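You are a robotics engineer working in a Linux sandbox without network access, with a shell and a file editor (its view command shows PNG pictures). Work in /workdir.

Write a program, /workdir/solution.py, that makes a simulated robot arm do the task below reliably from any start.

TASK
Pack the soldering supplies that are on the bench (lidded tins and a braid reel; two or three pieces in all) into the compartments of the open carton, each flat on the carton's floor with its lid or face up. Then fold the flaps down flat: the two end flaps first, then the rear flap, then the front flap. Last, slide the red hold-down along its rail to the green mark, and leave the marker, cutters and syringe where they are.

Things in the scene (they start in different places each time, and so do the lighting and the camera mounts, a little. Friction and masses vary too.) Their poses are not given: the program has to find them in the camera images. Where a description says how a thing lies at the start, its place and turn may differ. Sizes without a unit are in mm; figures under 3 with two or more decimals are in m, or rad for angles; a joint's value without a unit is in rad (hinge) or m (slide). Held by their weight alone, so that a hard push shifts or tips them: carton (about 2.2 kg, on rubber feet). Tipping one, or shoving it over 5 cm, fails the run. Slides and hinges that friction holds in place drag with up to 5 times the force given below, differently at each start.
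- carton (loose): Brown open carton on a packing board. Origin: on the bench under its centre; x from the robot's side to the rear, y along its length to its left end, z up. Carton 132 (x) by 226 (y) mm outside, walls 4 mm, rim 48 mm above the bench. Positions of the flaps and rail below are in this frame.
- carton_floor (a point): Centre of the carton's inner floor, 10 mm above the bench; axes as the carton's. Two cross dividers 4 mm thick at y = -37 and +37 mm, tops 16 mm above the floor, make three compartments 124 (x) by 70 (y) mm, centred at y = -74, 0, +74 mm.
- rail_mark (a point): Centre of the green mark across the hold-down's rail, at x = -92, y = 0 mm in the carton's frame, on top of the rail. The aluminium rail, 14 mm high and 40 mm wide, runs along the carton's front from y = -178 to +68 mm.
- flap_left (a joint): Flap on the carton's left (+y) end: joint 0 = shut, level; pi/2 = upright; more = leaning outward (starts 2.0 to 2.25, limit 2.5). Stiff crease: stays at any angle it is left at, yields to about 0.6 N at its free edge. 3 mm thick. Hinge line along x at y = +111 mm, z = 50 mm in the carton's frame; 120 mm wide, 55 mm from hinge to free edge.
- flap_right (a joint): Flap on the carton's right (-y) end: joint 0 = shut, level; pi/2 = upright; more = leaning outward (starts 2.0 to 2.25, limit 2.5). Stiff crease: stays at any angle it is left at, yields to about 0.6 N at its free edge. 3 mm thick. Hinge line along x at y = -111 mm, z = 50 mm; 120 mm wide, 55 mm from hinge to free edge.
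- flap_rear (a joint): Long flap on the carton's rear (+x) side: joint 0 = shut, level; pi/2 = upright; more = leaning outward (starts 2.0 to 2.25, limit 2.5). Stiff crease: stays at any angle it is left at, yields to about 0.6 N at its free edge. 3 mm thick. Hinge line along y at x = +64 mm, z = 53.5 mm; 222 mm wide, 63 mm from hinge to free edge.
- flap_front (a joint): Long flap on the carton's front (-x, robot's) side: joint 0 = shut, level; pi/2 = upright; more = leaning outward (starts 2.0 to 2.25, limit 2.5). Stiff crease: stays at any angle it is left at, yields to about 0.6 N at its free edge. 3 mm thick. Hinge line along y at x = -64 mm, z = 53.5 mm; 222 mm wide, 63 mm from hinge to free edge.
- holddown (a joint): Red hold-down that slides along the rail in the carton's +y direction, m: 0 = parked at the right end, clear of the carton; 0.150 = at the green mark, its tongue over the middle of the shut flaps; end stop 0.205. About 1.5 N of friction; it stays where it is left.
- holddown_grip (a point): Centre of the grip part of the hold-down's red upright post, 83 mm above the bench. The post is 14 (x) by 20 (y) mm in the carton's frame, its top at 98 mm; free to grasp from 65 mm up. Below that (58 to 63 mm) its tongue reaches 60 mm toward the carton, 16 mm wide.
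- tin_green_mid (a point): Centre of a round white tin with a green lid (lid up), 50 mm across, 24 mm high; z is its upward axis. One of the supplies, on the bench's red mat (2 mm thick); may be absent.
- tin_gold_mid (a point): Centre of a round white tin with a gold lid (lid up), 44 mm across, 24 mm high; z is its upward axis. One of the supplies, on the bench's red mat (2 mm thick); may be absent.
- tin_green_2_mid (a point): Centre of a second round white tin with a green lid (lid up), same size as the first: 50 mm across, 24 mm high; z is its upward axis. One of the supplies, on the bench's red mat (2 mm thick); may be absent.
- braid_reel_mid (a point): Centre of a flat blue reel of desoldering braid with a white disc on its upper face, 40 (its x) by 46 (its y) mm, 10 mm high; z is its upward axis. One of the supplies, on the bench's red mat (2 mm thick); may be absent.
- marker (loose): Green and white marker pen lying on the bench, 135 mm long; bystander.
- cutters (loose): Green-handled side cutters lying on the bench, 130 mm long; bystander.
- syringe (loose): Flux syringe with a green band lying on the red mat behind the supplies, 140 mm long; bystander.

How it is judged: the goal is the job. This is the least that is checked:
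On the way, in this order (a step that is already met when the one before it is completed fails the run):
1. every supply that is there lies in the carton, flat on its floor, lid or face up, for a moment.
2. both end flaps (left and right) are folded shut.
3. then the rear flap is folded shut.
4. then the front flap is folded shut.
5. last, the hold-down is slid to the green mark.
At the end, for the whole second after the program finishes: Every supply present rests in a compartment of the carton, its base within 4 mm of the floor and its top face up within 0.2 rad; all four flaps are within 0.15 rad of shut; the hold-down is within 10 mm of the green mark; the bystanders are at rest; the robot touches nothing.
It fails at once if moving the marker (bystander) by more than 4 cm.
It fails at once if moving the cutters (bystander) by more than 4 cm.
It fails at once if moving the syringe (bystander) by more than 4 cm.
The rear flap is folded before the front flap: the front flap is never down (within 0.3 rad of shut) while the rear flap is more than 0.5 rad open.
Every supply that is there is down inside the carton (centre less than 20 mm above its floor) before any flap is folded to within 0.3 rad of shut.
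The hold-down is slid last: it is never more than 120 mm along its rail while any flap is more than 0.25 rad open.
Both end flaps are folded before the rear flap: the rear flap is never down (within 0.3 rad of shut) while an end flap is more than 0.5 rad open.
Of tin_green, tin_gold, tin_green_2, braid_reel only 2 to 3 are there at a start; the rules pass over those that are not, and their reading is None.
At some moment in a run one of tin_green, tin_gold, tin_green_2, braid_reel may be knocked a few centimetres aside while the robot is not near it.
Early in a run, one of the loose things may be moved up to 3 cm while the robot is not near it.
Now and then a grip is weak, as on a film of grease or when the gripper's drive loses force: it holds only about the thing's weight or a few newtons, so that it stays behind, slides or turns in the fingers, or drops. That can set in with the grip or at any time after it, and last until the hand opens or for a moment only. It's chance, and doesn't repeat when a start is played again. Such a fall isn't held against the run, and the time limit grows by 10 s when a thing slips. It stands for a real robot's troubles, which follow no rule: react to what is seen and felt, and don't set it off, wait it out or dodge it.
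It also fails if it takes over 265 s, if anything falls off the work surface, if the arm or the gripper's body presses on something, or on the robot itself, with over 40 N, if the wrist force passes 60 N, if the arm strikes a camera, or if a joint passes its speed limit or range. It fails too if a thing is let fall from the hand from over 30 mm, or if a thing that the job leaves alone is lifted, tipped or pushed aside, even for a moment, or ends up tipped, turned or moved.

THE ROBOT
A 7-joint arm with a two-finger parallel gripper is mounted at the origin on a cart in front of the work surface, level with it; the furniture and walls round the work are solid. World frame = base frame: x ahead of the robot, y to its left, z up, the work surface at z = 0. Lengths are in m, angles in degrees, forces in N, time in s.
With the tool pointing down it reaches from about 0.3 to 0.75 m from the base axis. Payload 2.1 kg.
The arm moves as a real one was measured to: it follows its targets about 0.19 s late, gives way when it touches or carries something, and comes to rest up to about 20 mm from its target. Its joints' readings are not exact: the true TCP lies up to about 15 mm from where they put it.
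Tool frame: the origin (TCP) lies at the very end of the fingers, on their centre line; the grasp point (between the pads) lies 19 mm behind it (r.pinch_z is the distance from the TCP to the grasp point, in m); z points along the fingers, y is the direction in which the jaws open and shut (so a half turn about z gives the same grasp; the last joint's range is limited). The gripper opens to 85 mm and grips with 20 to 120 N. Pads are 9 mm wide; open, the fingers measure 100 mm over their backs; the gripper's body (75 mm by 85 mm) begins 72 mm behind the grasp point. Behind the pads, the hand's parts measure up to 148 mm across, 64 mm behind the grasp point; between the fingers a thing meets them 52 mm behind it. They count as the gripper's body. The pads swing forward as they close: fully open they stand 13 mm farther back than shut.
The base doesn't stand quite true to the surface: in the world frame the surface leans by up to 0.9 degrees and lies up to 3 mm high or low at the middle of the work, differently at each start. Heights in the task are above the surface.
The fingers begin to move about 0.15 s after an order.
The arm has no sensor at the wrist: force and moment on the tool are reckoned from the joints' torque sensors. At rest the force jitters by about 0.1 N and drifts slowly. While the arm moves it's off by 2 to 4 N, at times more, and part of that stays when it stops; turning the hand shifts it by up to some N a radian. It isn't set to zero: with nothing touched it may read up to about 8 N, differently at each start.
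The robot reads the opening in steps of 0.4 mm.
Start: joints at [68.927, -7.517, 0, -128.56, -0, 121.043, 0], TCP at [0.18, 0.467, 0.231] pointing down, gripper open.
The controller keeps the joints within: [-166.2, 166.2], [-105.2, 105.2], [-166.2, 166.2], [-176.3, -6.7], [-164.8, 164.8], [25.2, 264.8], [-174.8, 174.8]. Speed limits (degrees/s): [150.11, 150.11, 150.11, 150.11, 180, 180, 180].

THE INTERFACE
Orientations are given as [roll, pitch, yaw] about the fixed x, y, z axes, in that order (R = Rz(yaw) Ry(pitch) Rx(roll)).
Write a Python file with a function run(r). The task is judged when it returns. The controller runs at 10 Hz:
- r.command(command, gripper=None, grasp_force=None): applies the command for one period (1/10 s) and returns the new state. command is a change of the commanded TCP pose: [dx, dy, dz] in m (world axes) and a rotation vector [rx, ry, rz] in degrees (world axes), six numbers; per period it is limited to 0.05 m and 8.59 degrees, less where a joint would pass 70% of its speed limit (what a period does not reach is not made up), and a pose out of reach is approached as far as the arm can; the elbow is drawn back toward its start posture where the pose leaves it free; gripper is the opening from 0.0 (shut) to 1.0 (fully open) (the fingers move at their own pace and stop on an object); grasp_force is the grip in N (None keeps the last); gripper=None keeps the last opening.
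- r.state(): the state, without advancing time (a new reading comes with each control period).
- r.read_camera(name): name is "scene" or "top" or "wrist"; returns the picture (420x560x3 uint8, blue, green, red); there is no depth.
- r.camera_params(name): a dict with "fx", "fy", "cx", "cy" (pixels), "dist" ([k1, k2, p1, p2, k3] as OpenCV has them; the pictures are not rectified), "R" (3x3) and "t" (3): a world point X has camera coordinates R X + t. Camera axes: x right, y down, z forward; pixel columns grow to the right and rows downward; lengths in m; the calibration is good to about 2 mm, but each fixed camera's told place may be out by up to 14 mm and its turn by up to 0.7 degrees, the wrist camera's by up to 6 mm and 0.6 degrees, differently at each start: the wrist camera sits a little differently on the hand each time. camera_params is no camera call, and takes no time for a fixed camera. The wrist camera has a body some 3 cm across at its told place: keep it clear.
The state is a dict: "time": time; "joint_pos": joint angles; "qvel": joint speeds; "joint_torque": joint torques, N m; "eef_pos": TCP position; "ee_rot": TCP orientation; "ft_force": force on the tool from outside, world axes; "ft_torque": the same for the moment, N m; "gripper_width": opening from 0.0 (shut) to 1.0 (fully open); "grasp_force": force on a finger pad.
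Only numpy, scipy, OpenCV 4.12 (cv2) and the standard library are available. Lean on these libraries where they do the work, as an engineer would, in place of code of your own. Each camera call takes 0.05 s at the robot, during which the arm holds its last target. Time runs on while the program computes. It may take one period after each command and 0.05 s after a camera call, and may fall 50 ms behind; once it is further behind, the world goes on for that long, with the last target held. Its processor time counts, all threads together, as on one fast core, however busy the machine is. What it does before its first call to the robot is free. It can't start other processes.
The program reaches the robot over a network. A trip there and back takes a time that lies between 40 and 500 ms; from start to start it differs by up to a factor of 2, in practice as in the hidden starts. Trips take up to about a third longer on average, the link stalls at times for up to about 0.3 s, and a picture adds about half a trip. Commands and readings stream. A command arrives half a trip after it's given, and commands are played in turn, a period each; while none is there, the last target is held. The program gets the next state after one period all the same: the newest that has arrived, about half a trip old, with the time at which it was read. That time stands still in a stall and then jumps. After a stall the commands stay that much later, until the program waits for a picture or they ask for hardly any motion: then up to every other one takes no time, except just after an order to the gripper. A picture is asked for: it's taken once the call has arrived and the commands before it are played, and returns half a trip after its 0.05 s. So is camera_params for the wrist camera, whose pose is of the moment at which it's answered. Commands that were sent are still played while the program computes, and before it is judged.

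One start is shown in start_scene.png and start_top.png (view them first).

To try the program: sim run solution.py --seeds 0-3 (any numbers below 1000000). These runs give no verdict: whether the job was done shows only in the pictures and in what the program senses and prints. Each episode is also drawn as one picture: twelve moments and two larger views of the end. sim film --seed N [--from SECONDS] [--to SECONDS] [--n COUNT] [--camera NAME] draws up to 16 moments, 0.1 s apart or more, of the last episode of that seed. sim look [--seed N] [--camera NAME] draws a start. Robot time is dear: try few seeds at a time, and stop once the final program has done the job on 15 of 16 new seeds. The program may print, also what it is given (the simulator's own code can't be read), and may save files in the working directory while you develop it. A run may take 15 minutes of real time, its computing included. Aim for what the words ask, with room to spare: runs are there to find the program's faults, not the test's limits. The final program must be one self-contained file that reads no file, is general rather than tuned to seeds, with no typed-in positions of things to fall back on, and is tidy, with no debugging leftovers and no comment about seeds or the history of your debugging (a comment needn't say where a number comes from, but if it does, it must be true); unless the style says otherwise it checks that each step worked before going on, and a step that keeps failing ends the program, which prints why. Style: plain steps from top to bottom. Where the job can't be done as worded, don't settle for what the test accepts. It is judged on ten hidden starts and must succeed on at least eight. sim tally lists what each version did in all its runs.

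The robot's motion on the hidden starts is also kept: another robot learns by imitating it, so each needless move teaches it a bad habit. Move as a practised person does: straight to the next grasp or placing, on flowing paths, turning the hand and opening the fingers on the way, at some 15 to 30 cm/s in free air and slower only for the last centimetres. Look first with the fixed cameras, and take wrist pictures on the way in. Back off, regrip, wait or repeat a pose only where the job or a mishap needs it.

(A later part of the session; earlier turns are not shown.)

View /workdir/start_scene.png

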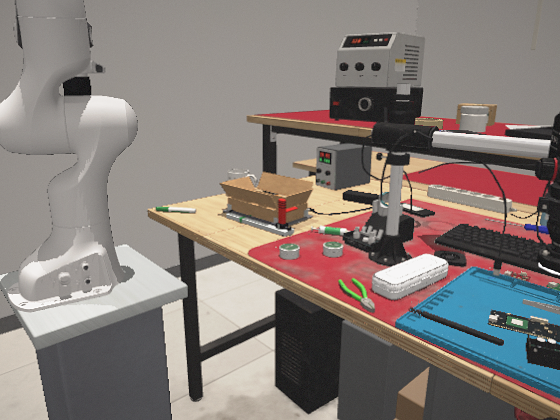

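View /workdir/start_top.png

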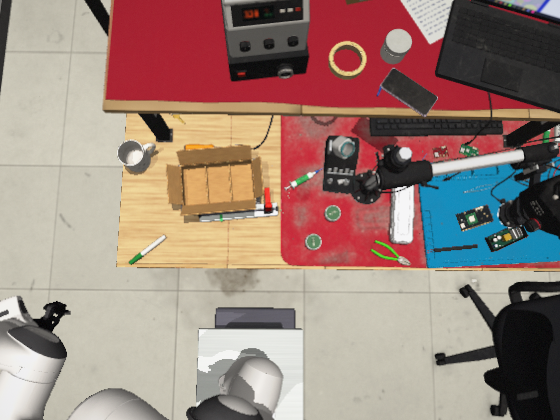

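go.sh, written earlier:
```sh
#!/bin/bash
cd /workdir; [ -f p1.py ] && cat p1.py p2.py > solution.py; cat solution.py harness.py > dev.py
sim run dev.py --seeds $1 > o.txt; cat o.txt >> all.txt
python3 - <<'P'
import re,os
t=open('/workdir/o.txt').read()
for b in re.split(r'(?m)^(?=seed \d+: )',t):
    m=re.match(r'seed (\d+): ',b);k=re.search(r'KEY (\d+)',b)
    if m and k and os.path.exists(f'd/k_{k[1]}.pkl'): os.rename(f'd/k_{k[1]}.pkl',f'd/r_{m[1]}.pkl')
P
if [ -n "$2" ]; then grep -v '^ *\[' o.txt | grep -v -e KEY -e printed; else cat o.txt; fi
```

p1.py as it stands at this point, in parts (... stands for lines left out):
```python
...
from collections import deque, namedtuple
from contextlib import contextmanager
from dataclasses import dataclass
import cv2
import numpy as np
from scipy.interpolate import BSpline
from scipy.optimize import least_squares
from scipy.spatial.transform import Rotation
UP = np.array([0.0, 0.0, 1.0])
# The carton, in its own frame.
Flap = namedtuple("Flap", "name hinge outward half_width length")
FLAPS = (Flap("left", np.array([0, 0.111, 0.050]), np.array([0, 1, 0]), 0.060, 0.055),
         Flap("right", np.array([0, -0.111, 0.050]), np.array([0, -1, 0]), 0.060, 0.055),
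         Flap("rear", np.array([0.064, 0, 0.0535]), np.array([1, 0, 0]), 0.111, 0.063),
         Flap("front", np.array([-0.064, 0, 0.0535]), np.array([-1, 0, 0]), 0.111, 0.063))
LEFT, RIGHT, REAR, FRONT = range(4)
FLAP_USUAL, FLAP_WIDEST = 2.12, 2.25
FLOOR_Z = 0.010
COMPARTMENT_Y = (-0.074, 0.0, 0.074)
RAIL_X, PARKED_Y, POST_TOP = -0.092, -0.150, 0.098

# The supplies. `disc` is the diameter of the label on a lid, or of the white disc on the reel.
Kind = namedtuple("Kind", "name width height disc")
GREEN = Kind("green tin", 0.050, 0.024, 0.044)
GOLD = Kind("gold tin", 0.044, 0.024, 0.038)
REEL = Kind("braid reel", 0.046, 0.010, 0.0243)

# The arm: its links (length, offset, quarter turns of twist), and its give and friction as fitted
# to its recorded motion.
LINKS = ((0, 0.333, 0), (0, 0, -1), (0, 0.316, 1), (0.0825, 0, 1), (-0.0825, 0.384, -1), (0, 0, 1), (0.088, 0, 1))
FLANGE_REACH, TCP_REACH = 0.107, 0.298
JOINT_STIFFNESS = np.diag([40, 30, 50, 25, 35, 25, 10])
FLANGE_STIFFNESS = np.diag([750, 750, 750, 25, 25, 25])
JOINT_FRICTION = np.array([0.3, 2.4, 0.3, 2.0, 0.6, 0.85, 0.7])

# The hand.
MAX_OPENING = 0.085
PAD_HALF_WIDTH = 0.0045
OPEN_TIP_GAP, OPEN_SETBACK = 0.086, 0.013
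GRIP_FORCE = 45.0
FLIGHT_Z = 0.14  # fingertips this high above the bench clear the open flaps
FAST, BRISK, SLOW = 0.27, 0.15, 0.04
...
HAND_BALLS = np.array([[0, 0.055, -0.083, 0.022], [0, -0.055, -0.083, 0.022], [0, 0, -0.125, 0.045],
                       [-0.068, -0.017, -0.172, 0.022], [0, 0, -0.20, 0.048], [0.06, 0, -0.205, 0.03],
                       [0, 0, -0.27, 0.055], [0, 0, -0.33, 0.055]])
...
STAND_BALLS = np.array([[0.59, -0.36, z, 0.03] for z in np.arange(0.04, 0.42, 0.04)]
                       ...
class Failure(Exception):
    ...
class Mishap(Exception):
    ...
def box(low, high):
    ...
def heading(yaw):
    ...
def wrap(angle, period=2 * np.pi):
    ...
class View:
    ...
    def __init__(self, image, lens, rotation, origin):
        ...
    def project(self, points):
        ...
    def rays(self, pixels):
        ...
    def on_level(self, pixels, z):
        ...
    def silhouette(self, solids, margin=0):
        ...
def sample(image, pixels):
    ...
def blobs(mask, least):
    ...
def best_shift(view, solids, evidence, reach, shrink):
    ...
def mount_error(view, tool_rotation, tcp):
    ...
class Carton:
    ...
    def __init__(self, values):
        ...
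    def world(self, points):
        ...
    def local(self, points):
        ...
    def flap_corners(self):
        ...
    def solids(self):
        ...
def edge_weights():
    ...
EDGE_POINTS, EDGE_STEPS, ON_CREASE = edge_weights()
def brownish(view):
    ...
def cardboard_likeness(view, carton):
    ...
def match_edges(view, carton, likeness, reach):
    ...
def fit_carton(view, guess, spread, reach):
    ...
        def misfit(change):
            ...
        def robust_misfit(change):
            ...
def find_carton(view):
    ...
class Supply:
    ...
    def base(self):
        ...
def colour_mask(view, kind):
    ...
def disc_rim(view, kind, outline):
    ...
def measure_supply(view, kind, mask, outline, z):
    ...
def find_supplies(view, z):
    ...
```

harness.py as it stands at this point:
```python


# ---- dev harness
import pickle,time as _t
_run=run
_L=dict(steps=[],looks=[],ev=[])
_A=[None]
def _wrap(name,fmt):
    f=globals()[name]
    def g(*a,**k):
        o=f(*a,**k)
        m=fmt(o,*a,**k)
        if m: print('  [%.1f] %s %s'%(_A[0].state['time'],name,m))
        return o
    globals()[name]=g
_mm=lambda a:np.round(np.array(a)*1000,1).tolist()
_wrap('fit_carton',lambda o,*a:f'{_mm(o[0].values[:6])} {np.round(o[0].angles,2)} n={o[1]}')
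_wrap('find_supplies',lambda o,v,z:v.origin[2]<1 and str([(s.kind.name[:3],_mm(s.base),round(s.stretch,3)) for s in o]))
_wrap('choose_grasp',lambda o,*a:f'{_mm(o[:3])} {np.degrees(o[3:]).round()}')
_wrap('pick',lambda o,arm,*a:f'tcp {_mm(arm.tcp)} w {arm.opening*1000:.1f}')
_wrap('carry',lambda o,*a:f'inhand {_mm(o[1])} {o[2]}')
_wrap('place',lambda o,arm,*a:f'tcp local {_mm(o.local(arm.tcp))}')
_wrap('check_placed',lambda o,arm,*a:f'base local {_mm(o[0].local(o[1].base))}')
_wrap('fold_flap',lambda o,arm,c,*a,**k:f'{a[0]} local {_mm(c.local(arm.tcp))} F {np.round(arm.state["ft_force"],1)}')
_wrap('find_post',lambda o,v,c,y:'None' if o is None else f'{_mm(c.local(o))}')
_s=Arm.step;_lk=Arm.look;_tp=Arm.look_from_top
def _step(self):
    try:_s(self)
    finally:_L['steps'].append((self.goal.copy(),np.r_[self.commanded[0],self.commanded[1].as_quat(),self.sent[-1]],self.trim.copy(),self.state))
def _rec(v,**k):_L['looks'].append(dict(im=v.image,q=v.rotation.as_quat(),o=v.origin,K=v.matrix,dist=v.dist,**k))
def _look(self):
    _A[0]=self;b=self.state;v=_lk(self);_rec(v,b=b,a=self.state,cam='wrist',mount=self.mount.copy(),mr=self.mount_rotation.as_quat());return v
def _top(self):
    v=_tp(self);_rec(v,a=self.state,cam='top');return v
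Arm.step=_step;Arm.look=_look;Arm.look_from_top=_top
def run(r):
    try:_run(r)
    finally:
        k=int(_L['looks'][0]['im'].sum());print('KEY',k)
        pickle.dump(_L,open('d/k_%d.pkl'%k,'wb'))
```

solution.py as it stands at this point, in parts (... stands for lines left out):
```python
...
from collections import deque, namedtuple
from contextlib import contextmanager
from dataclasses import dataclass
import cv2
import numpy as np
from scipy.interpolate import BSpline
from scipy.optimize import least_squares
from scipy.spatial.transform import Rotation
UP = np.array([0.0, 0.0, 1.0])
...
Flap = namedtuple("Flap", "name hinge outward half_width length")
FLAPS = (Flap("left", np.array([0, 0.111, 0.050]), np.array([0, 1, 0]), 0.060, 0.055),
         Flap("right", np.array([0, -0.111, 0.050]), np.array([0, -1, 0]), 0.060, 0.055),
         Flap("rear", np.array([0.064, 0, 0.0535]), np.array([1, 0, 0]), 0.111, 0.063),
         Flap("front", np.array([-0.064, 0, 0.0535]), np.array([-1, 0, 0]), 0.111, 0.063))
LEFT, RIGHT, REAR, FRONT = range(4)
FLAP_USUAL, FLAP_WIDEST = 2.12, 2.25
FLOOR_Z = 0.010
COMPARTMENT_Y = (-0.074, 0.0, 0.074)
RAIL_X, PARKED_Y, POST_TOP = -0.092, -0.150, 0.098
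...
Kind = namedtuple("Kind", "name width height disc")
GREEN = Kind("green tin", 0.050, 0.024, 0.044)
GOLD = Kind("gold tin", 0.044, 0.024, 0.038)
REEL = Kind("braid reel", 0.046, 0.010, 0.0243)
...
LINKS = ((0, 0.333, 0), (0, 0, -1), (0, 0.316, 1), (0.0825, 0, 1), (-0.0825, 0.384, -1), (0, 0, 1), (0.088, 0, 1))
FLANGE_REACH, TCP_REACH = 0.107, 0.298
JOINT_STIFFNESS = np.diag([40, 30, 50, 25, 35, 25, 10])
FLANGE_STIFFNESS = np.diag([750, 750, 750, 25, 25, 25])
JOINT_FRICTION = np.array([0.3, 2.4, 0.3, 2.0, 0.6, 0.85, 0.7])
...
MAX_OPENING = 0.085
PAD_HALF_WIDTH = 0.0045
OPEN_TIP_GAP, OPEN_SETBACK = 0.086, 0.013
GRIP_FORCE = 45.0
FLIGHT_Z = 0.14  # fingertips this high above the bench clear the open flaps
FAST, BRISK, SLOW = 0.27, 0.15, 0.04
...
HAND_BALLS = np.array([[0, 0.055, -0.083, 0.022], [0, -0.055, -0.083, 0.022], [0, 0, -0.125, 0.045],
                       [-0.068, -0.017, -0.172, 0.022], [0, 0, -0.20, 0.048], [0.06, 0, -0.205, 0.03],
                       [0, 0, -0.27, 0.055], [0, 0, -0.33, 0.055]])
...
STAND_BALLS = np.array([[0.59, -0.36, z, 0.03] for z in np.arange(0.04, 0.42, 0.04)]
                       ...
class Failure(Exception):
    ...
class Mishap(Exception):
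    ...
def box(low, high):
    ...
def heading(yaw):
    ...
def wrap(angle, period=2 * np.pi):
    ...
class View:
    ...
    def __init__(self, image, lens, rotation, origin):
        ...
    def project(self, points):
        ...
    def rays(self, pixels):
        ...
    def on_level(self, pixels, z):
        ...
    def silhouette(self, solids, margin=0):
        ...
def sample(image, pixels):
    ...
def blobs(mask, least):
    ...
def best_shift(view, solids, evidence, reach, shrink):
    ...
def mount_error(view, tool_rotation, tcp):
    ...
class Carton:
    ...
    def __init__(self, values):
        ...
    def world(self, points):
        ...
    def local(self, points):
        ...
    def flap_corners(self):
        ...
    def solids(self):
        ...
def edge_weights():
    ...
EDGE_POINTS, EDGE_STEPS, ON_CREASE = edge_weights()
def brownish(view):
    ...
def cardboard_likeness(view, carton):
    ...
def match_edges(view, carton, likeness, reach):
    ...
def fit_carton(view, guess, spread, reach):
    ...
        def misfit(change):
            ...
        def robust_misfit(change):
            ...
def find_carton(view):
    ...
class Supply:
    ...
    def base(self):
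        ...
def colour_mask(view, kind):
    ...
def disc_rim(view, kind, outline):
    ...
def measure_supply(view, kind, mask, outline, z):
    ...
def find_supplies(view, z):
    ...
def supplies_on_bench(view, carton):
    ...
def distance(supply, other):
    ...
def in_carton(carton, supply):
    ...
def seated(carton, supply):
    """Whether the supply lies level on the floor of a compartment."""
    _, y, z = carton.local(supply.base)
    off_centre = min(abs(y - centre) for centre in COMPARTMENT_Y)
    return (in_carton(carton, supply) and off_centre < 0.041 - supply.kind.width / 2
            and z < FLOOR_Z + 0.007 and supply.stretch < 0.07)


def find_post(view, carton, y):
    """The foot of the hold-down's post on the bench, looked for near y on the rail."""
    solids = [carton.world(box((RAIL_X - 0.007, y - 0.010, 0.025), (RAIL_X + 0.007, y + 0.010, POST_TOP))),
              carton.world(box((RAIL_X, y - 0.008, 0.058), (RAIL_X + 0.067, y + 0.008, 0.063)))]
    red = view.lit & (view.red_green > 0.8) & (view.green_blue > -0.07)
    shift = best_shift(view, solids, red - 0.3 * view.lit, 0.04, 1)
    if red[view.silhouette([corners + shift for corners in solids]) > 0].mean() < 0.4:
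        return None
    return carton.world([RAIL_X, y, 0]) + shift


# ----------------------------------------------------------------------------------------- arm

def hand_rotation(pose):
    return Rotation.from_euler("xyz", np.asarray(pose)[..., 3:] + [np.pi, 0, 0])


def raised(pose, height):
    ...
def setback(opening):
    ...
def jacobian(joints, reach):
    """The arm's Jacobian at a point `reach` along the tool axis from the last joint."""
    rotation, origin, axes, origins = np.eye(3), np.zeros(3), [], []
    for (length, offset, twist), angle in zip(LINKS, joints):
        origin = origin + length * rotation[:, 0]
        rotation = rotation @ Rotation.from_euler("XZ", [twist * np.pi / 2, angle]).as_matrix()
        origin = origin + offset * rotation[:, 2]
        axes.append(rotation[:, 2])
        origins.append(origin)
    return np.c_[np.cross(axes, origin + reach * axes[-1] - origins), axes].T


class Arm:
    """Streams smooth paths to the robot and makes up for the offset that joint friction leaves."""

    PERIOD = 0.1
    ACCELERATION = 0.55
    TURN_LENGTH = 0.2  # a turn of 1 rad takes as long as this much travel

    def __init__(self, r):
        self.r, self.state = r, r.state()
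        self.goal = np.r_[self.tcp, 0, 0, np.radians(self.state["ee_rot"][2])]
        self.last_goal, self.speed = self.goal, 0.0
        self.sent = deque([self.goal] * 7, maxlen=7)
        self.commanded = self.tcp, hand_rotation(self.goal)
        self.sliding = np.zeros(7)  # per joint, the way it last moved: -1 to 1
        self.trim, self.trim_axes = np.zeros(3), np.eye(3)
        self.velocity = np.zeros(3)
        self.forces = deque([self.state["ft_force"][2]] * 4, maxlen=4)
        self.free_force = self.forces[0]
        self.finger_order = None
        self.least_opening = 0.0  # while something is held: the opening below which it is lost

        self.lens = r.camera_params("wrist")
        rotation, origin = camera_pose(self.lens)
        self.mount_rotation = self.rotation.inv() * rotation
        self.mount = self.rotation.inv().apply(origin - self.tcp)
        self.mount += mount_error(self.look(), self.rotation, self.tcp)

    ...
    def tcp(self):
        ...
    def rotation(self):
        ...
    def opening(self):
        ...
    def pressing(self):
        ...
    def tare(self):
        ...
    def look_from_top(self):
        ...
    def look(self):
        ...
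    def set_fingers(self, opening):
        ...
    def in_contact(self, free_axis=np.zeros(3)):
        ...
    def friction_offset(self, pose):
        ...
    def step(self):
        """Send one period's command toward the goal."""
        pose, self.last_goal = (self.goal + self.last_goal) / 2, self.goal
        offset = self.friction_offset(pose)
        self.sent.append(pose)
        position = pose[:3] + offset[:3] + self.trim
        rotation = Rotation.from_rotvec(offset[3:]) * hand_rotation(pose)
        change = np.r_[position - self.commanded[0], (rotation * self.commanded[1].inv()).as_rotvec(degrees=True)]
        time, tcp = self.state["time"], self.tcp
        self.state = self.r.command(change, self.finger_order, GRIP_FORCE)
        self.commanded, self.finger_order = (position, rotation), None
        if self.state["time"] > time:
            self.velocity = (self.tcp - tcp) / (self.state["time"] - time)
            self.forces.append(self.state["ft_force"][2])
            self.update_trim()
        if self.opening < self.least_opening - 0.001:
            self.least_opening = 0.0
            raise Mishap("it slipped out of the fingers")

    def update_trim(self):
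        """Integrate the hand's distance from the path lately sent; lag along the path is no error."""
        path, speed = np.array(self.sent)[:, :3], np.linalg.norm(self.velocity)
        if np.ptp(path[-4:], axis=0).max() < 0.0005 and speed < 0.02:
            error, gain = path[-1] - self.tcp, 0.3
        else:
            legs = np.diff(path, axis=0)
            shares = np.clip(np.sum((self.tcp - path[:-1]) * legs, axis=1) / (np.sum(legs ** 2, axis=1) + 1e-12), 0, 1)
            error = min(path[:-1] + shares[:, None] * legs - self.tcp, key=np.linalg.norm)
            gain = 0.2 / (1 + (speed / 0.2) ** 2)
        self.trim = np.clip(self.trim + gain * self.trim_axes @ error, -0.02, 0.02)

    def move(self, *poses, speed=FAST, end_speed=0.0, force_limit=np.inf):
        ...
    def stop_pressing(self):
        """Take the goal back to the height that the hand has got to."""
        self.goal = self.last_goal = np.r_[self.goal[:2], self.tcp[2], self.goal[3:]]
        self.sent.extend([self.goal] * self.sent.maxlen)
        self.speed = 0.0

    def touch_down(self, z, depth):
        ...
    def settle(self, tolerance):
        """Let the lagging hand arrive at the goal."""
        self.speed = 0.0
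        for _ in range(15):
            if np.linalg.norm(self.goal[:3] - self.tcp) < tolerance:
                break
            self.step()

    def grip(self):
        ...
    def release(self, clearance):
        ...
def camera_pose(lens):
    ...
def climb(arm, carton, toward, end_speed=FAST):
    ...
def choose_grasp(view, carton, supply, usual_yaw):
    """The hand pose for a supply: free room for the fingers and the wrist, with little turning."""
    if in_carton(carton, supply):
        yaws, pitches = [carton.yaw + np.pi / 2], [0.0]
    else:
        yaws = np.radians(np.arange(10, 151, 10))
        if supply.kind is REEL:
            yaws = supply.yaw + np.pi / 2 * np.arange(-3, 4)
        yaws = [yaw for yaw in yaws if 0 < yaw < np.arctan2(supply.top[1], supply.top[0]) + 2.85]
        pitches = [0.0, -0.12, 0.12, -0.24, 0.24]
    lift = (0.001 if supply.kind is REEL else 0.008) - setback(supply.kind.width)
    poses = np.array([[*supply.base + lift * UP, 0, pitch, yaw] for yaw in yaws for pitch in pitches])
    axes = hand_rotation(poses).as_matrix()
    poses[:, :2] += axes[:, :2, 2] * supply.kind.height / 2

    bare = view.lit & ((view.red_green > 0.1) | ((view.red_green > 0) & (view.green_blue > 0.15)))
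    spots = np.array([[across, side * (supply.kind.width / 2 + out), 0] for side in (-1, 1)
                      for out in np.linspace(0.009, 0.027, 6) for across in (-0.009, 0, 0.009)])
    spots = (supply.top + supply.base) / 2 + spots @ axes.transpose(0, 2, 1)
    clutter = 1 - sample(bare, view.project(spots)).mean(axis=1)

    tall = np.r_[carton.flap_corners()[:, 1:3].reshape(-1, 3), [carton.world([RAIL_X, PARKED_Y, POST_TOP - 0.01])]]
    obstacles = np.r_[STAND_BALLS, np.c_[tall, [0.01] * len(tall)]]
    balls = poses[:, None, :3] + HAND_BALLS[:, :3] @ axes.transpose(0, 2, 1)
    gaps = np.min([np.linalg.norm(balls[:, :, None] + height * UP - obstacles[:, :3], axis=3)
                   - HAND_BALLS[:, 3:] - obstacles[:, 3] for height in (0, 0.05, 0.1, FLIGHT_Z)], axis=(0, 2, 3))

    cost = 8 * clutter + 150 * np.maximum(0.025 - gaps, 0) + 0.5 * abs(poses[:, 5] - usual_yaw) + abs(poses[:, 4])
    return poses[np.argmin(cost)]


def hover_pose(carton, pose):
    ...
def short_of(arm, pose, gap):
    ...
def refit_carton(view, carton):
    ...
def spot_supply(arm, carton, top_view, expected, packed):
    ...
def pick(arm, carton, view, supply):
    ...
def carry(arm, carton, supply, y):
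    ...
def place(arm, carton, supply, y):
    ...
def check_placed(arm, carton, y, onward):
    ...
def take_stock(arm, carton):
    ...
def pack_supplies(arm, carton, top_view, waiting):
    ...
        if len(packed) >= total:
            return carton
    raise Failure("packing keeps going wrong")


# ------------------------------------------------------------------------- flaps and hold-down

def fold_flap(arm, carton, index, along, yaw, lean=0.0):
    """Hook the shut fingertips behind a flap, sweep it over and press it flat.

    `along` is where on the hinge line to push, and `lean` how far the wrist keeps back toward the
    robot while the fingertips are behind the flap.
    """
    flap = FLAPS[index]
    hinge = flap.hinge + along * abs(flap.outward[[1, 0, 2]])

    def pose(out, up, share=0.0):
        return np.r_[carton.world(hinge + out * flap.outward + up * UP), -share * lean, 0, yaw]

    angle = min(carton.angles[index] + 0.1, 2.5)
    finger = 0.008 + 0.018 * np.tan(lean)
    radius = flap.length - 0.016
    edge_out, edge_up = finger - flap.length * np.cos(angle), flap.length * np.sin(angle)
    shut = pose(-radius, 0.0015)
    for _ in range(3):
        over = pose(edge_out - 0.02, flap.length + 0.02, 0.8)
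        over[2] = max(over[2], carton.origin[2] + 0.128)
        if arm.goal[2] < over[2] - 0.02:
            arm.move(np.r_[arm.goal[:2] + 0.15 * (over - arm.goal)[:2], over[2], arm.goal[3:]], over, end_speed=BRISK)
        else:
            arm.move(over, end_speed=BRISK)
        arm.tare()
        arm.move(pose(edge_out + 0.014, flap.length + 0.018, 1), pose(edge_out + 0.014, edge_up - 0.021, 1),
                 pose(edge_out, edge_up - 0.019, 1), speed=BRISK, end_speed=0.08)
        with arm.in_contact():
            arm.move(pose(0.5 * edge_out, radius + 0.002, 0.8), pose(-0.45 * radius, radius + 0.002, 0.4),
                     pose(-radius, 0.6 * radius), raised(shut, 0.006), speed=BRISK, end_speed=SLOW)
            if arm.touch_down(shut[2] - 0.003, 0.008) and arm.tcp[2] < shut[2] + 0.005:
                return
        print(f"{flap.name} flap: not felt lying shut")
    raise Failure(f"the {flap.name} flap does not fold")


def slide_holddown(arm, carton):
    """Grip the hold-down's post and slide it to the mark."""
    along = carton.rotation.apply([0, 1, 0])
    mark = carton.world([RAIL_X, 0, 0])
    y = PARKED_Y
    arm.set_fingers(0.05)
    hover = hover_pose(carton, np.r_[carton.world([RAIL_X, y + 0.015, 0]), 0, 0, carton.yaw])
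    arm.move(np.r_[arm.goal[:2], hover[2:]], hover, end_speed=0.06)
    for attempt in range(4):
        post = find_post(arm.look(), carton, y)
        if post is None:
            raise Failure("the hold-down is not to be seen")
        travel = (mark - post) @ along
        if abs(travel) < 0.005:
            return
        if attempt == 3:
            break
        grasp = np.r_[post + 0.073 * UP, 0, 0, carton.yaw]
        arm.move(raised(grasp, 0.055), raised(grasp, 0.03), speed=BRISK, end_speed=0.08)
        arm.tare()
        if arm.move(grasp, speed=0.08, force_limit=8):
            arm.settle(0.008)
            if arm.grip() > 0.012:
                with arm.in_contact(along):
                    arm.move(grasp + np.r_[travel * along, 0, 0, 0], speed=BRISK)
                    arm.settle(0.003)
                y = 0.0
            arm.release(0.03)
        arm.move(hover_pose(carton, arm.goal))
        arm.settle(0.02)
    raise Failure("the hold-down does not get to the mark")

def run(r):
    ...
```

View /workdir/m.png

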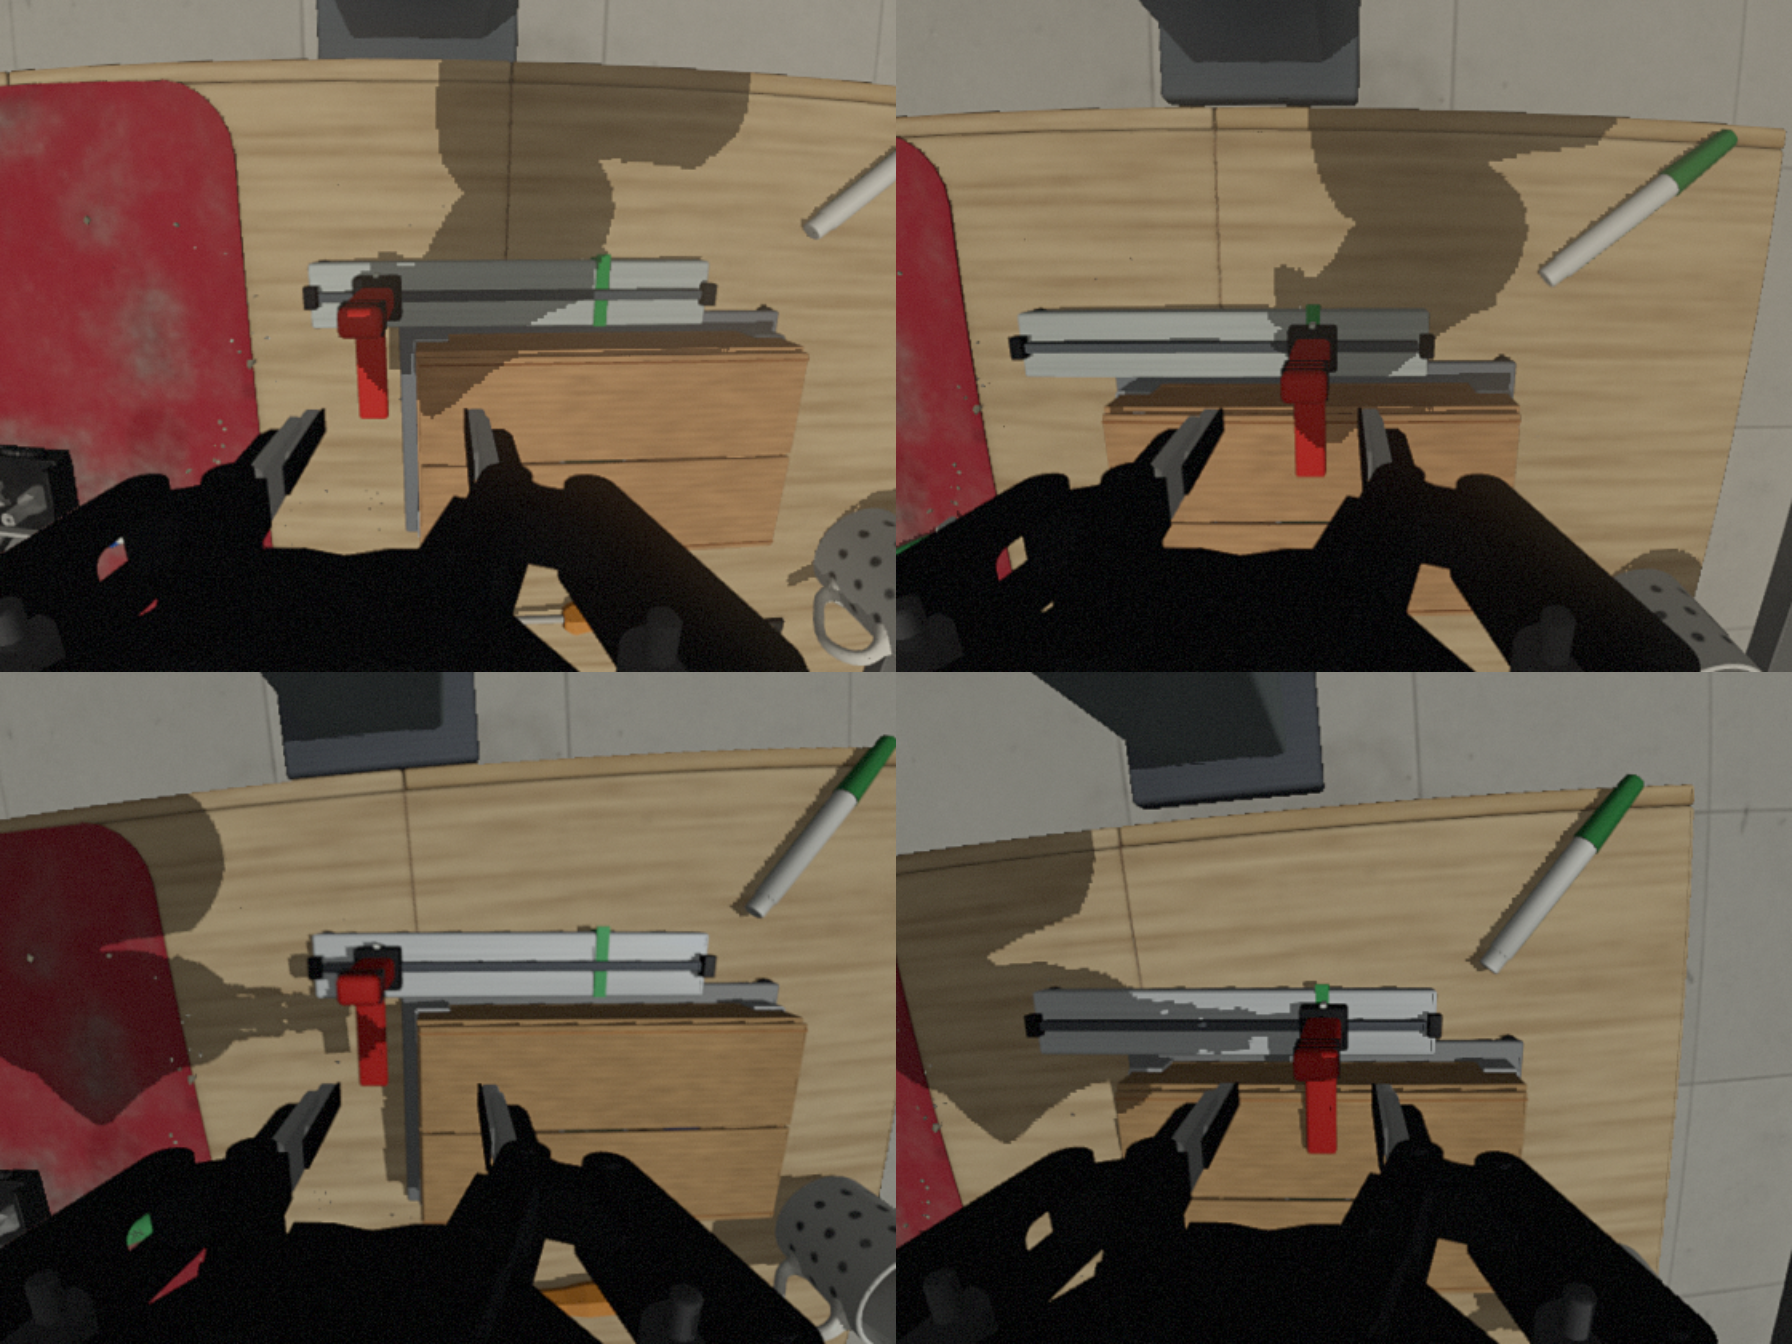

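```bash
cd /workdir; cat > ident2.py <<'E'
import pickle,sys,numpy as np
from scipy.spatial.transform import Rotation as Ro
from scipy.optimize import least_squares
import solution as S
np.set_printoptions(precision=3,suppress=True,linewidth=200)
rows=[];seeds=sys.argv[1:]
for i,n in enumerate(seeds):
    L=pickle.load(open(f'd/r_{n}.pkl','rb'))['steps'];st=[l[3] for l in L];t=np.array([s['time'] for s in st])
    for k in range(4,len(st)-1):
        if abs(np.diff(t[k-4:k+2])-.1).max()>.02: continue
        s=st[k]
        if any(0.3<x['grasp_force']<30 or (x['grasp_force']>30 and (x['gripper_width']<.3 or x['eef_pos'][2]<.025)) for x in st[k-2:k+2]): continue
        q=np.radians(s['joint_pos']);R=Ro.from_euler('xyz',s['ee_rot'],degrees=True)
        E=np.array([np.r_[L[k-j][1][:3]-s['eef_pos'],(Ro.from_quat(L[k-j][1][3:7])*R.inv()).as_rotvec()] for j in range(4)])
        rows.append((E,S.jacobian(q,.298),S.jacobian(q,.107),np.radians(s['qvel']),np.radians(st[k+1]['qvel']-st[k-1]['qvel'])/.2,i))
E,J,Jf,qd,qdd,I=[np.array(x) for x in zip(*rows)]
mv=lambda M,v:(M@v[...,None])[...,0]
v=np.linalg.norm(mv(J,qd)[:,:3],axis=1);m=v>.01
E,J,Jf,qd,qdd,I,v=[x[m] for x in(E,J,Jf,qd,qdd,I,v)];print(len(v))
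W=np.array([1,1,1,.15,.15,.15])*1000/np.sqrt(1+(v[:,None]/.15)**2)
def err(d):
    i=int(d);return E[:,i]*(1-(d-i))+E[:,i+1]*(d-i)
Kq=np.diag([40,30,50,25,35,25,10.]);T=Jf.transpose(0,2,1);sg=np.tanh(qd/.005)
def fit(nm,fn,x0):
    f=least_squares(lambda x:((fn(x[1:])-err(x[0]))*W).ravel(),np.r_[1.4,x0],loss='cauchy',f_scale=2,x_scale='jac',bounds=(np.r_[0,[-np.inf]*len(x0)],np.r_[2.9,[np.inf]*len(x0)]));r=f.fun.reshape(-1,6);print(nm,(np.median(abs(r),0)*1.48).round(1),np.percentile(abs(r),90,axis=0).round(1),'\n  ',f.x.round(4))
sol=lambda K,t:np.linalg.solve(K,t[...,None])[...,0]
KK=lambda a,b:Kq+T@np.diag([a]*3+[b]*3)@Jf
K0=KK(750,25)
fit('cur',lambda x:mv(J,sol(K0,x[0:7]*sg)+x[7]*qd+x[8]*qdd)+x[9:15],np.r_[[.5]*7,.1,.01,[0]*6])
fit('K',lambda x:mv(J,sol(KK(x[15],x[16]),x[0:7]*sg)+x[7]*qd+x[8]*qdd)+x[9:15],np.r_[[.5]*7,.1,.01,[0]*6,700,20])
fit('KDM',lambda x:mv(J,sol(KK(x[15],x[16]),x[0:7]*sg+x[17:24]*qd+x[24:31]*qdd)+x[7]*qd+x[8]*qdd)+x[9:15],np.r_[[.5]*7,.1,.01,[0]*6,700,20,[0]*14])
fit('xyz',lambda x:mv(J,sol(KK(x[15],x[16]),x[0:7]*sg))+x[17:23]*mv(J,qd)+x[23:29]*mv(J,qdd)+x[9:15]+np.r_[x[7:9],[0]*4]*0,np.r_[[.5]*7,.1,.01,[0]*6,700,20,[.1]*6,[.01]*6])
E
python3 ident2.py 1 2; python3 ident2.py 1 | head -3;  python3 ident2.py 2 | head -3
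```

```text
370
cur [1.6 1.2 1.4 0.6 0.7 0.4] [2.9 2.1 1.9 1.2 1.2 1.7] 
   [ 1.445  0.931  2.659  0.734  2.112  0.91   0.925  0.747  0.079  0.009 -0.001 -0.     0.004  0.001 -0.007  0.003]
K [1.6 1.2 1.3 0.6 0.7 0.4] [2.8 2.1 1.9 1.3 1.2 1.7] 
   [  1.444   0.974   2.748   0.756   2.158   0.929   0.962   0.798   0.079   0.009  -0.001  -0.      0.004   0.001  -0.007   0.003 785.221  28.21 ]
KDM [0.8 0.7 0.9 0.5 0.5 0.6] [1.9 1.4 1.4 1.2 0.8 1.4] 
   [  1.464   0.942   1.045   0.864   0.804   0.808   0.63    0.364   0.064   0.008  -0.001  -0.      0.004   0.002  -0.007   0.003 388.096   8.552   0.289   3.752  -0.234   4.421  -0.082   0.504
   0.469  -0.192   0.41   -0.669  -0.393  -0.538  -0.248  -0.169]
xyz [1.6 1.  1.1 0.5 0.7 0.3] [2.6 1.8 1.9 1.3 1.1 0.8] 
   [    1.395     1.527     2.802     1.096     2.133     0.94      0.98      0.766 -3298.714  3533.091    -0.       -0.        0.004     0.001    -0.007     0.004   781.555    31.007     0.089
     0.076     0.08      0.066     0.074     0.103     0.003     0.008     0.011    -0.002     0.004    -0.002]
180
cur [1.6 1.2 1.3 0.5 0.7 0.4] [2.9 2.  2.  1.2 1.3 1.8] 
   [ 1.455  0.743  2.653  0.664  2.14   0.977  0.925  0.769  0.078  0.008 -0.001 -0.     0.004  0.    -0.007  0.003]
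190
cur [1.7 1.2 1.3 0.6 0.7 0.4] [2.8 2.  1.8 1.2 1.1 1.6] 
   [ 1.431  1.078  2.659  0.847  2.076  0.832  0.926  0.724  0.08   0.009 -0.001 -0.     0.004  0.002 -0.007  0.003]
```

```bash
cd /workdir; python3 - <<'E'
s=open('p1.py').read()
s=s.replace("[0.3, 2.4, 0.3, 2.0, 0.6, 0.85, 0.7])","[0.85, 2.6, 0.7, 2.1, 0.9, 0.9, 0.75])\nSAG = 0.004")
s=s.replace("0.050, 0.024, 0.044)","0.050, 0.024, 0.0437)").replace("0.044, 0.024, 0.038)","0.044, 0.024, 0.0376)")
s=s.replace("RAIL_X, PARKED_Y, POST_TOP = -0.092, -0.150, 0.098","RAIL_X, RAIL_TOP, PARKED_Y, POST_TOP = -0.092, 0.014, -0.140, 0.098")
open('p1.py','w').write(s)
s=open('p2.py').read()
s=s.replace("self.last_goal, self.speed = self.goal, 0.0","self.goals, self.speed = deque([self.goal] * 4, maxlen=4), 0.0")
s=s.replace("        pose, self.last_goal = (self.goal + self.last_goal) / 2, self.goal\n","        self.goals.append(self.goal)\n        pose = np.average(self.goals, axis=0, weights=self.SMOOTHING)\n")
s=s.replace("""        self.goal = self.last_goal = np.r_[self.goal[:2], self.tcp[2], self.goal[3:]]
""","""        self.goal = np.r_[self.goal[:2], self.tcp[2], self.goal[3:]]
        self.goals.extend([self.goal] * self.goals.maxlen)
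""")
s=s.replace("""takes as long as this much travel
""","""takes as long as this much travel
    SMOOTHING = (0.2, 0.0, 0.25, 0.55)  # weights of the last four goals; they cancel the arm's overshoot
""")
s=s.replace("self.trim, self.trim_axes = np.zeros(3), np.eye(3)","self.trim, self.trim_axes = SAG * UP, np.eye(3)")
s=s.replace("np.ptp(path[-4:], axis=0).max() < 0.0005 and","np.ptp(path[-3:], axis=0).max() < 0.0015 and")
s=s.replace("if np.linalg.norm(self.goal[:3] - self.tcp) < tolerance:","if np.linalg.norm(self.trim_axes @ (self.goal[:3] - self.tcp)) < tolerance:")
s=s.replace("else 0.008) - setback","else 0.009) - setback")
s=s.replace('''    return carton.world([RAIL_X, y, 0]) + shift
''','''    return carton.world([RAIL_X, y, 0]) + shift


def find_mark(view, carton):
    """The green mark on the rail; where the carton's pose puts it if it is hidden."""
    around = carton.world(box((RAIL_X - 0.03, -0.025, RAIL_TOP), (RAIL_X + 0.02, 0.025, RAIL_TOP)))
    rows, columns = np.nonzero(view.silhouette([around]) & view.lit & (view.red_green < -0.3))
    expected = carton.world([RAIL_X, 0, RAIL_TOP])
    return view.on_level([columns.mean(), rows.mean()], expected[2])[0] if len(rows) > 25 else expected
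''')
a=s.index('def fold_flap');b=s.index('def run(r)')
s=s[:a]+'''def fold_flap(arm, carton, index, along, yaw, lean=0.0):
    """Hook the shut fingertips behind a flap, sweep it over and press it flat.

    `along` is where on the hinge line to push, and `lean` how far the wrist keeps back toward the
    robot while the fingertips are behind the flap.
    """
    flap = FLAPS[index]
    hinge = flap.hinge + along * abs(flap.outward[[1, 0, 2]])

    def pose(out, up, share=0.0):
        return np.r_[carton.world(hinge + out * flap.outward + up * UP), -share * lean, 0, yaw]

    radius = flap.length - 0.016
    shut = pose(-radius, 0.0015)
    for angle in (carton.angles[index] + 0.1, FLAP_LIMIT, FLAP_LIMIT):
        edge_out = 0.008 + 0.018 * np.tan(lean) - flap.length * np.cos(angle)
        edge_up = flap.length * np.sin(angle)
        over = pose(edge_out - 0.02, flap.length + 0.022, 0.8)
        arm.move(np.r_[arm.goal[:2] + 0.15 * (over - arm.goal)[:2], over[2], arm.goal[3:]], over, end_speed=BRISK)
        arm.tare()
        if arm.move(pose(edge_out + 0.014, flap.length + 0.018, 1), pose(edge_out + 0.014, edge_up - 0.021, 1),
                    pose(edge_out, edge_up - 0.019, 1), speed=BRISK, end_speed=0.08, force_limit=12):
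            with arm.in_contact():
                if arm.move(pose(0.5 * edge_out, radius + 0.002, 0.8), pose(-0.45 * radius, radius + 0.002, 0.4),
                            pose(-radius, 0.6 * radius), raised(shut, 0.004),
                            speed=BRISK, end_speed=SLOW, force_limit=20):
                    if arm.touch_down(shut[2] - 0.002, 0.01) and arm.tcp[2] < shut[2] + 0.006:
                        return
        print(f"{flap.name} flap: it is not felt lying shut")
    raise Failure(f"the {flap.name} flap does not fold")


def slide_holddown(arm, carton):
    """Grip the hold-down's post, slide it to the mark and see from above that it is there."""
    rail, y = carton.rotation.apply([0, 1, 0]), PARKED_Y
    arm.set_fingers(0.05)
    hover = hover_pose(carton, np.r_[carton.world([RAIL_X, y, 0]), 0, 0, carton.yaw])
    arm.move(np.r_[arm.goal[:2], hover[2:]], hover, end_speed=0.06)
    for tries_left in (3, 2, 1, 0):
        view = arm.look()
        post = find_post(view, carton, y)
        if post is None:
            raise Failure("the hold-down is not to be seen on its rail")
        y, travel = carton.local(post)[1], (find_mark(view, carton) - post) @ rail
        if abs(travel) < 0.005:
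            return
        if not tries_left:
            raise Failure("the hold-down does not get to the mark")
        grasp = np.r_[post + 0.075 * UP, 0, 0, carton.yaw]
        arm.move(raised(grasp, 0.05), raised(grasp, 0.028), speed=BRISK, end_speed=0.1)
        arm.tare()
        if arm.move(grasp, speed=0.1, force_limit=8):
            arm.settle(0.01)
            if arm.grip() > 0.012:
                with arm.in_contact(rail):
                    arm.move(grasp + np.r_[travel * rail, 0, 0, 0], speed=0.18, end_speed=0.02)
                    arm.settle(0.003)
            arm.release(0.03)
        y = carton.local(arm.tcp)[1] / 2 + y / 2 if False else y
        arm.move(hover_pose(carton, arm.goal), end_speed=0.06)


'''+s[b:]
s=s.replace("        y = carton.local(arm.tcp)[1] / 2 + y / 2 if False else y\n","")
s=s.replace("find_post(view, carton, y)\n        if post","find_post(view, carton)\n        if post").replace("        y, travel = carton.local(post)[1], (find_mark","        travel = (find_mark").replace("    rail, y = carton.rotation.apply([0, 1, 0]), PARKED_Y\n","    rail = carton.rotation.apply([0, 1, 0])\n").replace("np.r_[carton.world([RAIL_X, y, 0]), 0, 0, carton.yaw]","np.r_[carton.world([RAIL_X, PARKED_Y, 0]), 0, 0, carton.yaw]")
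a=s.index('def find_post');b=s.index('def find_mark')
s=s[:a]+'''def find_post(view, carton):
    """The point on the bench under the hold-down's post, or None."""
    def solids(y):
        return [carton.world(box((RAIL_X - 0.007, y - 0.010, 0.025), (RAIL_X + 0.007, y + 0.010, POST_TOP))),
                carton.world(box((RAIL_X, y - 0.008, 0.058), (RAIL_X + 0.067, y + 0.008, 0.063)))]

    red = view.lit & (view.red_green > 0.8) & (view.green_blue > -0.07)
    y = max(np.arange(-0.15, 0.056, 0.01), key=lambda y: np.count_nonzero(view.silhouette(solids(y)) & red))
    shift = best_shift(view, solids(y), red - 0.3 * view.lit, 0.02, 1)
    cover = view.silhouette([corners + shift for corners in solids(y)])
    if np.count_nonzero(cover & red) <= 0.4 * np.count_nonzero(cover):
        return None
    return carton.world([RAIL_X, y, 0]) + shift


'''+s[b:]
open('p2.py','w').write(s)
s=open('p1.py').read().replace("FLAP_USUAL, FLAP_WIDEST = 2.12, 2.25","FLAP_USUAL, FLAP_LIMIT = 2.12, 2.5");open('p1.py','w').write(s)
s=open('harness.py').read().replace("lambda o,v,c,y:'None' if o is None else f'{_mm(c.local(o))}')","lambda o,v,c:'None' if o is None else f'{_mm(c.local(o))}')\n_wrap('find_mark',lambda o,v,c:f'{_mm(c.local(o))}')");open('harness.py','w').write(s)
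E
./go.sh 3-6 | grep -v -e find_supplies
```

```text
seed 3: ran (36.75 s, 0.15 s of it while the program computed)
  peaks (forces smoothed over 0.04 s; joint_speed as a share of its limit): {'wrist_N': 14.46, 'joint_speed': 0.43}
  printed:
      [0.1] fit_carton [572.6, 120.7, -0.1, 0.0, 0.1, 81.6] [2.08 2.16 2.14 2.04] n=151
      [0.1] choose_grasp [392.9, -304.3, 5.5] [ 0.  0. 90.]
      [3.7] choose_grasp [391.1, -300.1, 2.7] [ 0.  0. 90.]
      [5.5] pick tcp [396.2, -302.9, -1.1] w 47.3
      [7.8] fit_carton [577.5, 120.1, 2.7, -2.4, -3.3, 63.4] [2.08 2.15 2.13 2.04] n=80
      [7.8] carry inhand [12.0, 0.1, -1.6] True
      [9.6] place tcp local [-2.5, -87.9, 8.3]
      [10.7] fit_carton [577.5, 120.0, 2.2, -3.7, -7.7, 63.9] [2.08 2.15 2.12 2.03] n=78
      [10.7] check_placed base local [-2.4, -77.9, 10.3]
      [10.7] choose_grasp [428.9, -184.4, 5.5] [ 0.  0. 90.]
      [11.8] choose_grasp [429.8, -182.3, 5.9] [ 0.  0. 90.]
      [13.5] pick tcp [427.9, -180.9, 2.6] w 47.3
      [15.6] fit_carton [578.5, 120.6, 2.6, -6.2, -9.1, 59.9] [2.08 2.15 2.13 2.04] n=113
      [15.6] carry inhand [-0.4, -0.1, 1.0] True
      [17.3] place tcp local [-1.6, -0.8, 11.1]
      [18.3] fit_carton [578.3, 121.6, 1.9, -6.6, -14.6, 61.7] [2.08 2.17 2.13 2.04] n=108
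      [18.3] check_placed base local [-0.8, -3.3, 11.5]
      [20.6] fold_flap 0 local [0.6, 79.8, 52.5] F [-6.3  0.6 10. ]
      [23.7] fold_flap 1 local [9.3, -77.4, 51.1] F [-5.  -0.9 11.8]
      [26.5] fold_flap 2 local [21.0, -28.6, 55.1] F [-6.9  0.1 10.9]
      [29.9] fold_flap 3 local [-17.6, -39.0, 54.7] F [-8.1 -0.9 15.5]
      [31.1] find_post [-97.2, -136.5, 0.1]
      [31.1] find_mark [-96.4, -0.3, 14.1]
      [35.4] find_post [-98.4, 0.9, 0.1]
      [35.4] find_mark [-112.0, 5.6, 14.3]
    done
    KEY 57669921
seed 4: ran (35.82 s, 0.15 s of it while the program computed)
  peaks (forces smoothed over 0.04 s; joint_speed as a share of its limit): {'wrist_N': 22.79, 'joint_speed': 0.43}
  printed:
      [0.1] fit_carton [539.5, 108.6, -0.8, 0.0, 0.1, -75.0] [2.05 2.11 2.06 1.98] n=164
      [0.1] choose_grasp [431.4, -220.2, -1.8] [  0.   0. 123.]
      [3.5] choose_grasp [444.6, -234.9, 4.1] [  0.   0. 124.]
      [5.5] pick tcp [447.2, -238.9, 8.5] w 44.2
      [7.5] fit_carton [544.3, 110.3, 5.7, -4.6, 3.5, -79.5] [2.05 2.14 2.07 2.03] n=77
      [7.5] carry inhand [5.8, 0.4, 1.4] True
      [9.3] place tcp local [-3.0, -79.4, 7.7]
      [10.3] fit_carton [544.9, 111.7, 4.2, -7.5, 6.8, -82.2] [2.05 2.14 2.06 2.04] n=79
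      [10.3] check_placed base local [-2.0, -76.7, 7.5]
      [10.3] choose_grasp [428.4, -131.4, 6.5] [ 0.  0. 90.]
      [11.2] choose_grasp [442.8, -144.6, 14.2] [ 0.  0. 90.]
      [12.9] pick tcp [440.9, -143.5, 9.8] w 41.9
      [15.0] fit_carton [545.6, 110.9, 4.8, -11.3, 6.7, -84.4] [2.05 2.14 2.08 2.04] n=115
      [15.0] carry inhand [-1.7, 0.3, 0.5] True
      [16.6] place tcp local [-1.9, 0.5, 11.4]
      [17.6] fit_carton [545.5, 112.0, 3.3, -8.5, 5.1, -82.7] [2.05 2.18 2.08 2.03] n=104
      [17.6] check_placed base local [-0.6, -3.9, 11.7]
      [20.0] fold_flap 0 local [-1.5, 85.7, 53.3] F [-7.2  2.9 12. ]
      [23.0] fold_flap 1 local [7.5, -79.1, 52.6] F [-6.3 -2.4 10.7]
      [25.9] fold_flap 2 local [24.6, -29.0, 56.2] F [-4.2 -1.9 13.2]
      [29.3] fold_flap 3 local [-22.8, -37.8, 56.0] F [-13.3   2.9  12.1]
      [30.6] find_post [-96.4, -137.3, 0.0]
      [30.6] find_mark [-95.7, 2.5, 14.0]
      [34.5] find_post [-97.0, -1.5, -0.0]
      [34.5] find_mark [-110.5, 2.5, 13.9]
    done
    KEY 63177281
seed 5: ran (45.49 s, 0.2 s of it while the program computed)
  peaks (forces smoothed over 0.04 s; joint_speed as a share of its limit): {'wrist_N': 14.02, 'joint_speed': 0.43}
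  printed:
      [0.1] fit_carton [543.4, 102.0, -0.7, -0.0, 0.1, 48.3] [2.03 2.05 2.1  2.04] n=133
      [0.1] choose_grasp [479.5, -327.3, 5.5] [  0.  14. 110.]
      [3.9] choose_grasp [483.2, -338.2, 6.8] [  0.  14. 120.]
      [5.6] pick tcp [488.6, -341.9, 2.4] w 46.9
      [7.7] fit_carton [549.4, 97.4, 4.1, -0.7, -1.5, 34.9] [2.03 2.15 2.16 2.08] n=62
      [7.7] carry inhand [8.8, 0.0, -3.2] True
      [9.5] place tcp local [-0.6, -83.7, 9.5]
      [10.5] fit_carton [548.9, 97.0, 2.7, -1.8, -1.9, 35.1] [2.03 2.15 2.18 2.09] n=73
      [10.5] check_placed base local [-0.8, -77.0, 10.8]
      [10.5] choose_grasp [420.8, -272.3, 6.5] [ 0.  0. 90.]
      [11.9] choose_grasp [423.0, -284.4, 6.3] [ 0.  0. 90.]
      [13.6] pick tcp [424.2, -284.3, 3.0] w 41.1
      [16.0] fit_carton [548.4, 95.8, 3.6, -0.3, -4.1, 34.5] [2.03 2.15 2.17 2.08] n=120
      [16.0] carry inhand [0.3, 0.2, -0.8] True
      [17.8] place tcp local [1.9, -0.8, 7.2]
      [18.8] fit_carton [548.2, 96.2, 3.5, 0.2, -4.3, 34.9] [2.03 2.15 2.18 2.08] n=103
      [18.8] check_placed base local [2.3, -3.4, 11.3]
      [18.8] choose_grasp [403.0, -184.5, 5.5] [ 0.  0. 90.]
      [20.2] choose_grasp [405.6, -194.2, 7.6] [ 0.  0. 90.]
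      [21.9] pick tcp [403.9, -193.0, 4.0] w 47.3
      [24.3] fit_carton [548.7, 97.3, 5.6, 3.7, -4.7, 35.9] [2.03 2.15 2.15 2.07] n=77
      [24.3] carry inhand [-0.2, 0.1, 0.2] True
      [26.0] place tcp local [-1.7, 72.6, 10.4]
      [27.0] fit_carton [548.0, 98.0, 6.2, 3.9, -4.4, 35.9] [2.01 2.15 2.15 2.07] n=93
      [27.0] check_placed base local [-0.6, 71.2, 9.6]
      [29.1] fold_flap 0 local [-1.9, 83.0, 49.7] F [-7.  -1.1 10.3]
      [32.2] fold_flap 1 local [9.9, -74.3, 48.4] F [-7.4 -3.2 11.4]
      [35.1] fold_flap 2 local [20.1, -29.2, 52.3] F [-6.6 -3.2  9. ]
      [38.6] fold_flap 3 local [-16.5, -38.2, 52.1] F [-3.  -3.6  9.2]
      [39.9] find_post [-92.9, -140.0, 0.0]
      [39.9] find_mark [-96.5, -0.2, 14.0]
      [44.2] find_post [-96.8, 2.4, 0.0]
      [44.2] find_mark [-112.3, 2.5, 14.1]
    done
    KEY 63225125
seed 6: ran (36.16 s)
  peaks (forces smoothed over 0.04 s; joint_speed as a share of its limit): {'wrist_N': 18.34, 'joint_speed': 0.43}
  printed:
      [0.1] fit_carton [587.7, 122.3, -0.3, -0.1, 0.1, 24.6] [2.14 2.06 2.11 2.04] n=152
      [0.1] choose_grasp [383.5, -262.5, 6.5] [ 0.  0. 90.]
      [3.6] choose_grasp [382.9, -263.9, 11.1] [ 0.  0. 90.]
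      [5.5] pick tcp [386.6, -265.8, 7.4] w 41.1
      [7.7] fit_carton [593.1, 112.1, 5.0, -6.6, 4.2, 2.2] [2.14 2.04 2.15 2.06] n=90
      [7.7] carry inhand [1.6, 0.3, -1.9] True
      [9.4] place tcp local [-2.2, -77.2, 8.4]
      [10.4] fit_carton [592.8, 112.3, 4.3, -7.9, 6.4, 2.4] [2.14 2.04 2.15 2.06] n=89
      [10.4] check_placed base local [-0.9, -78.5, 11.2]
      [10.4] choose_grasp [459.1, -114.5, 5.5] [ 0.  0. 90.]
      [11.3] choose_grasp [460.4, -119.0, 12.9] [ 0.  0. 90.]
      [13.0] pick tcp [459.7, -118.3, 9.8] w 47.3
      [15.0] fit_carton [593.6, 112.5, 4.4, -8.2, 5.5, 0.9] [2.14 2.04 2.18 2.07] n=118
      [15.0] carry inhand [0.8, 0.3, 1.9] True
      [16.7] place tcp local [-1.4, -1.9, 12.3]
      [17.8] fit_carton [592.3, 112.4, -0.5, -6.8, 3.3, 2.0] [2.15 2.08 2.17 2.06] n=111
      [17.8] check_placed base local [0.3, -3.4, 10.1]
      [20.1] fold_flap 0 local [0.7, 83.3, 57.5] F [-7.1  4.7 10.5]
      [22.9] fold_flap 1 local [10.6, -80.4, 55.5] F [-9.6 -0.  27.1]
      [25.7] fold_flap 2 local [22.1, -29.1, 60.0] F [-6.   2.3 10.7]
      [29.2] fold_flap 3 local [-22.8, -40.0, 60.0] F [-5.8 -3.1 10.4]
      [30.3] find_post [-93.7, -144.0, -0.0]
      [30.3] find_mark [-95.3, 3.4, 14.0]
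      [34.8] find_post [-96.0, 3.9, 0.0]
      [34.8] find_mark [-92.0, 0.0, 14.0]
    done
    KEY 58277537
seed 3 drawn, picture: /workdir/pics/film_43_3.png
seed 4 drawn, picture: /workdir/pics/film_43_4.png
seed 5 drawn, picture: /workdir/pics/film_43_5.png
seed 6 drawn, picture: /workdir/pics/film_43_6.png
4 run
```

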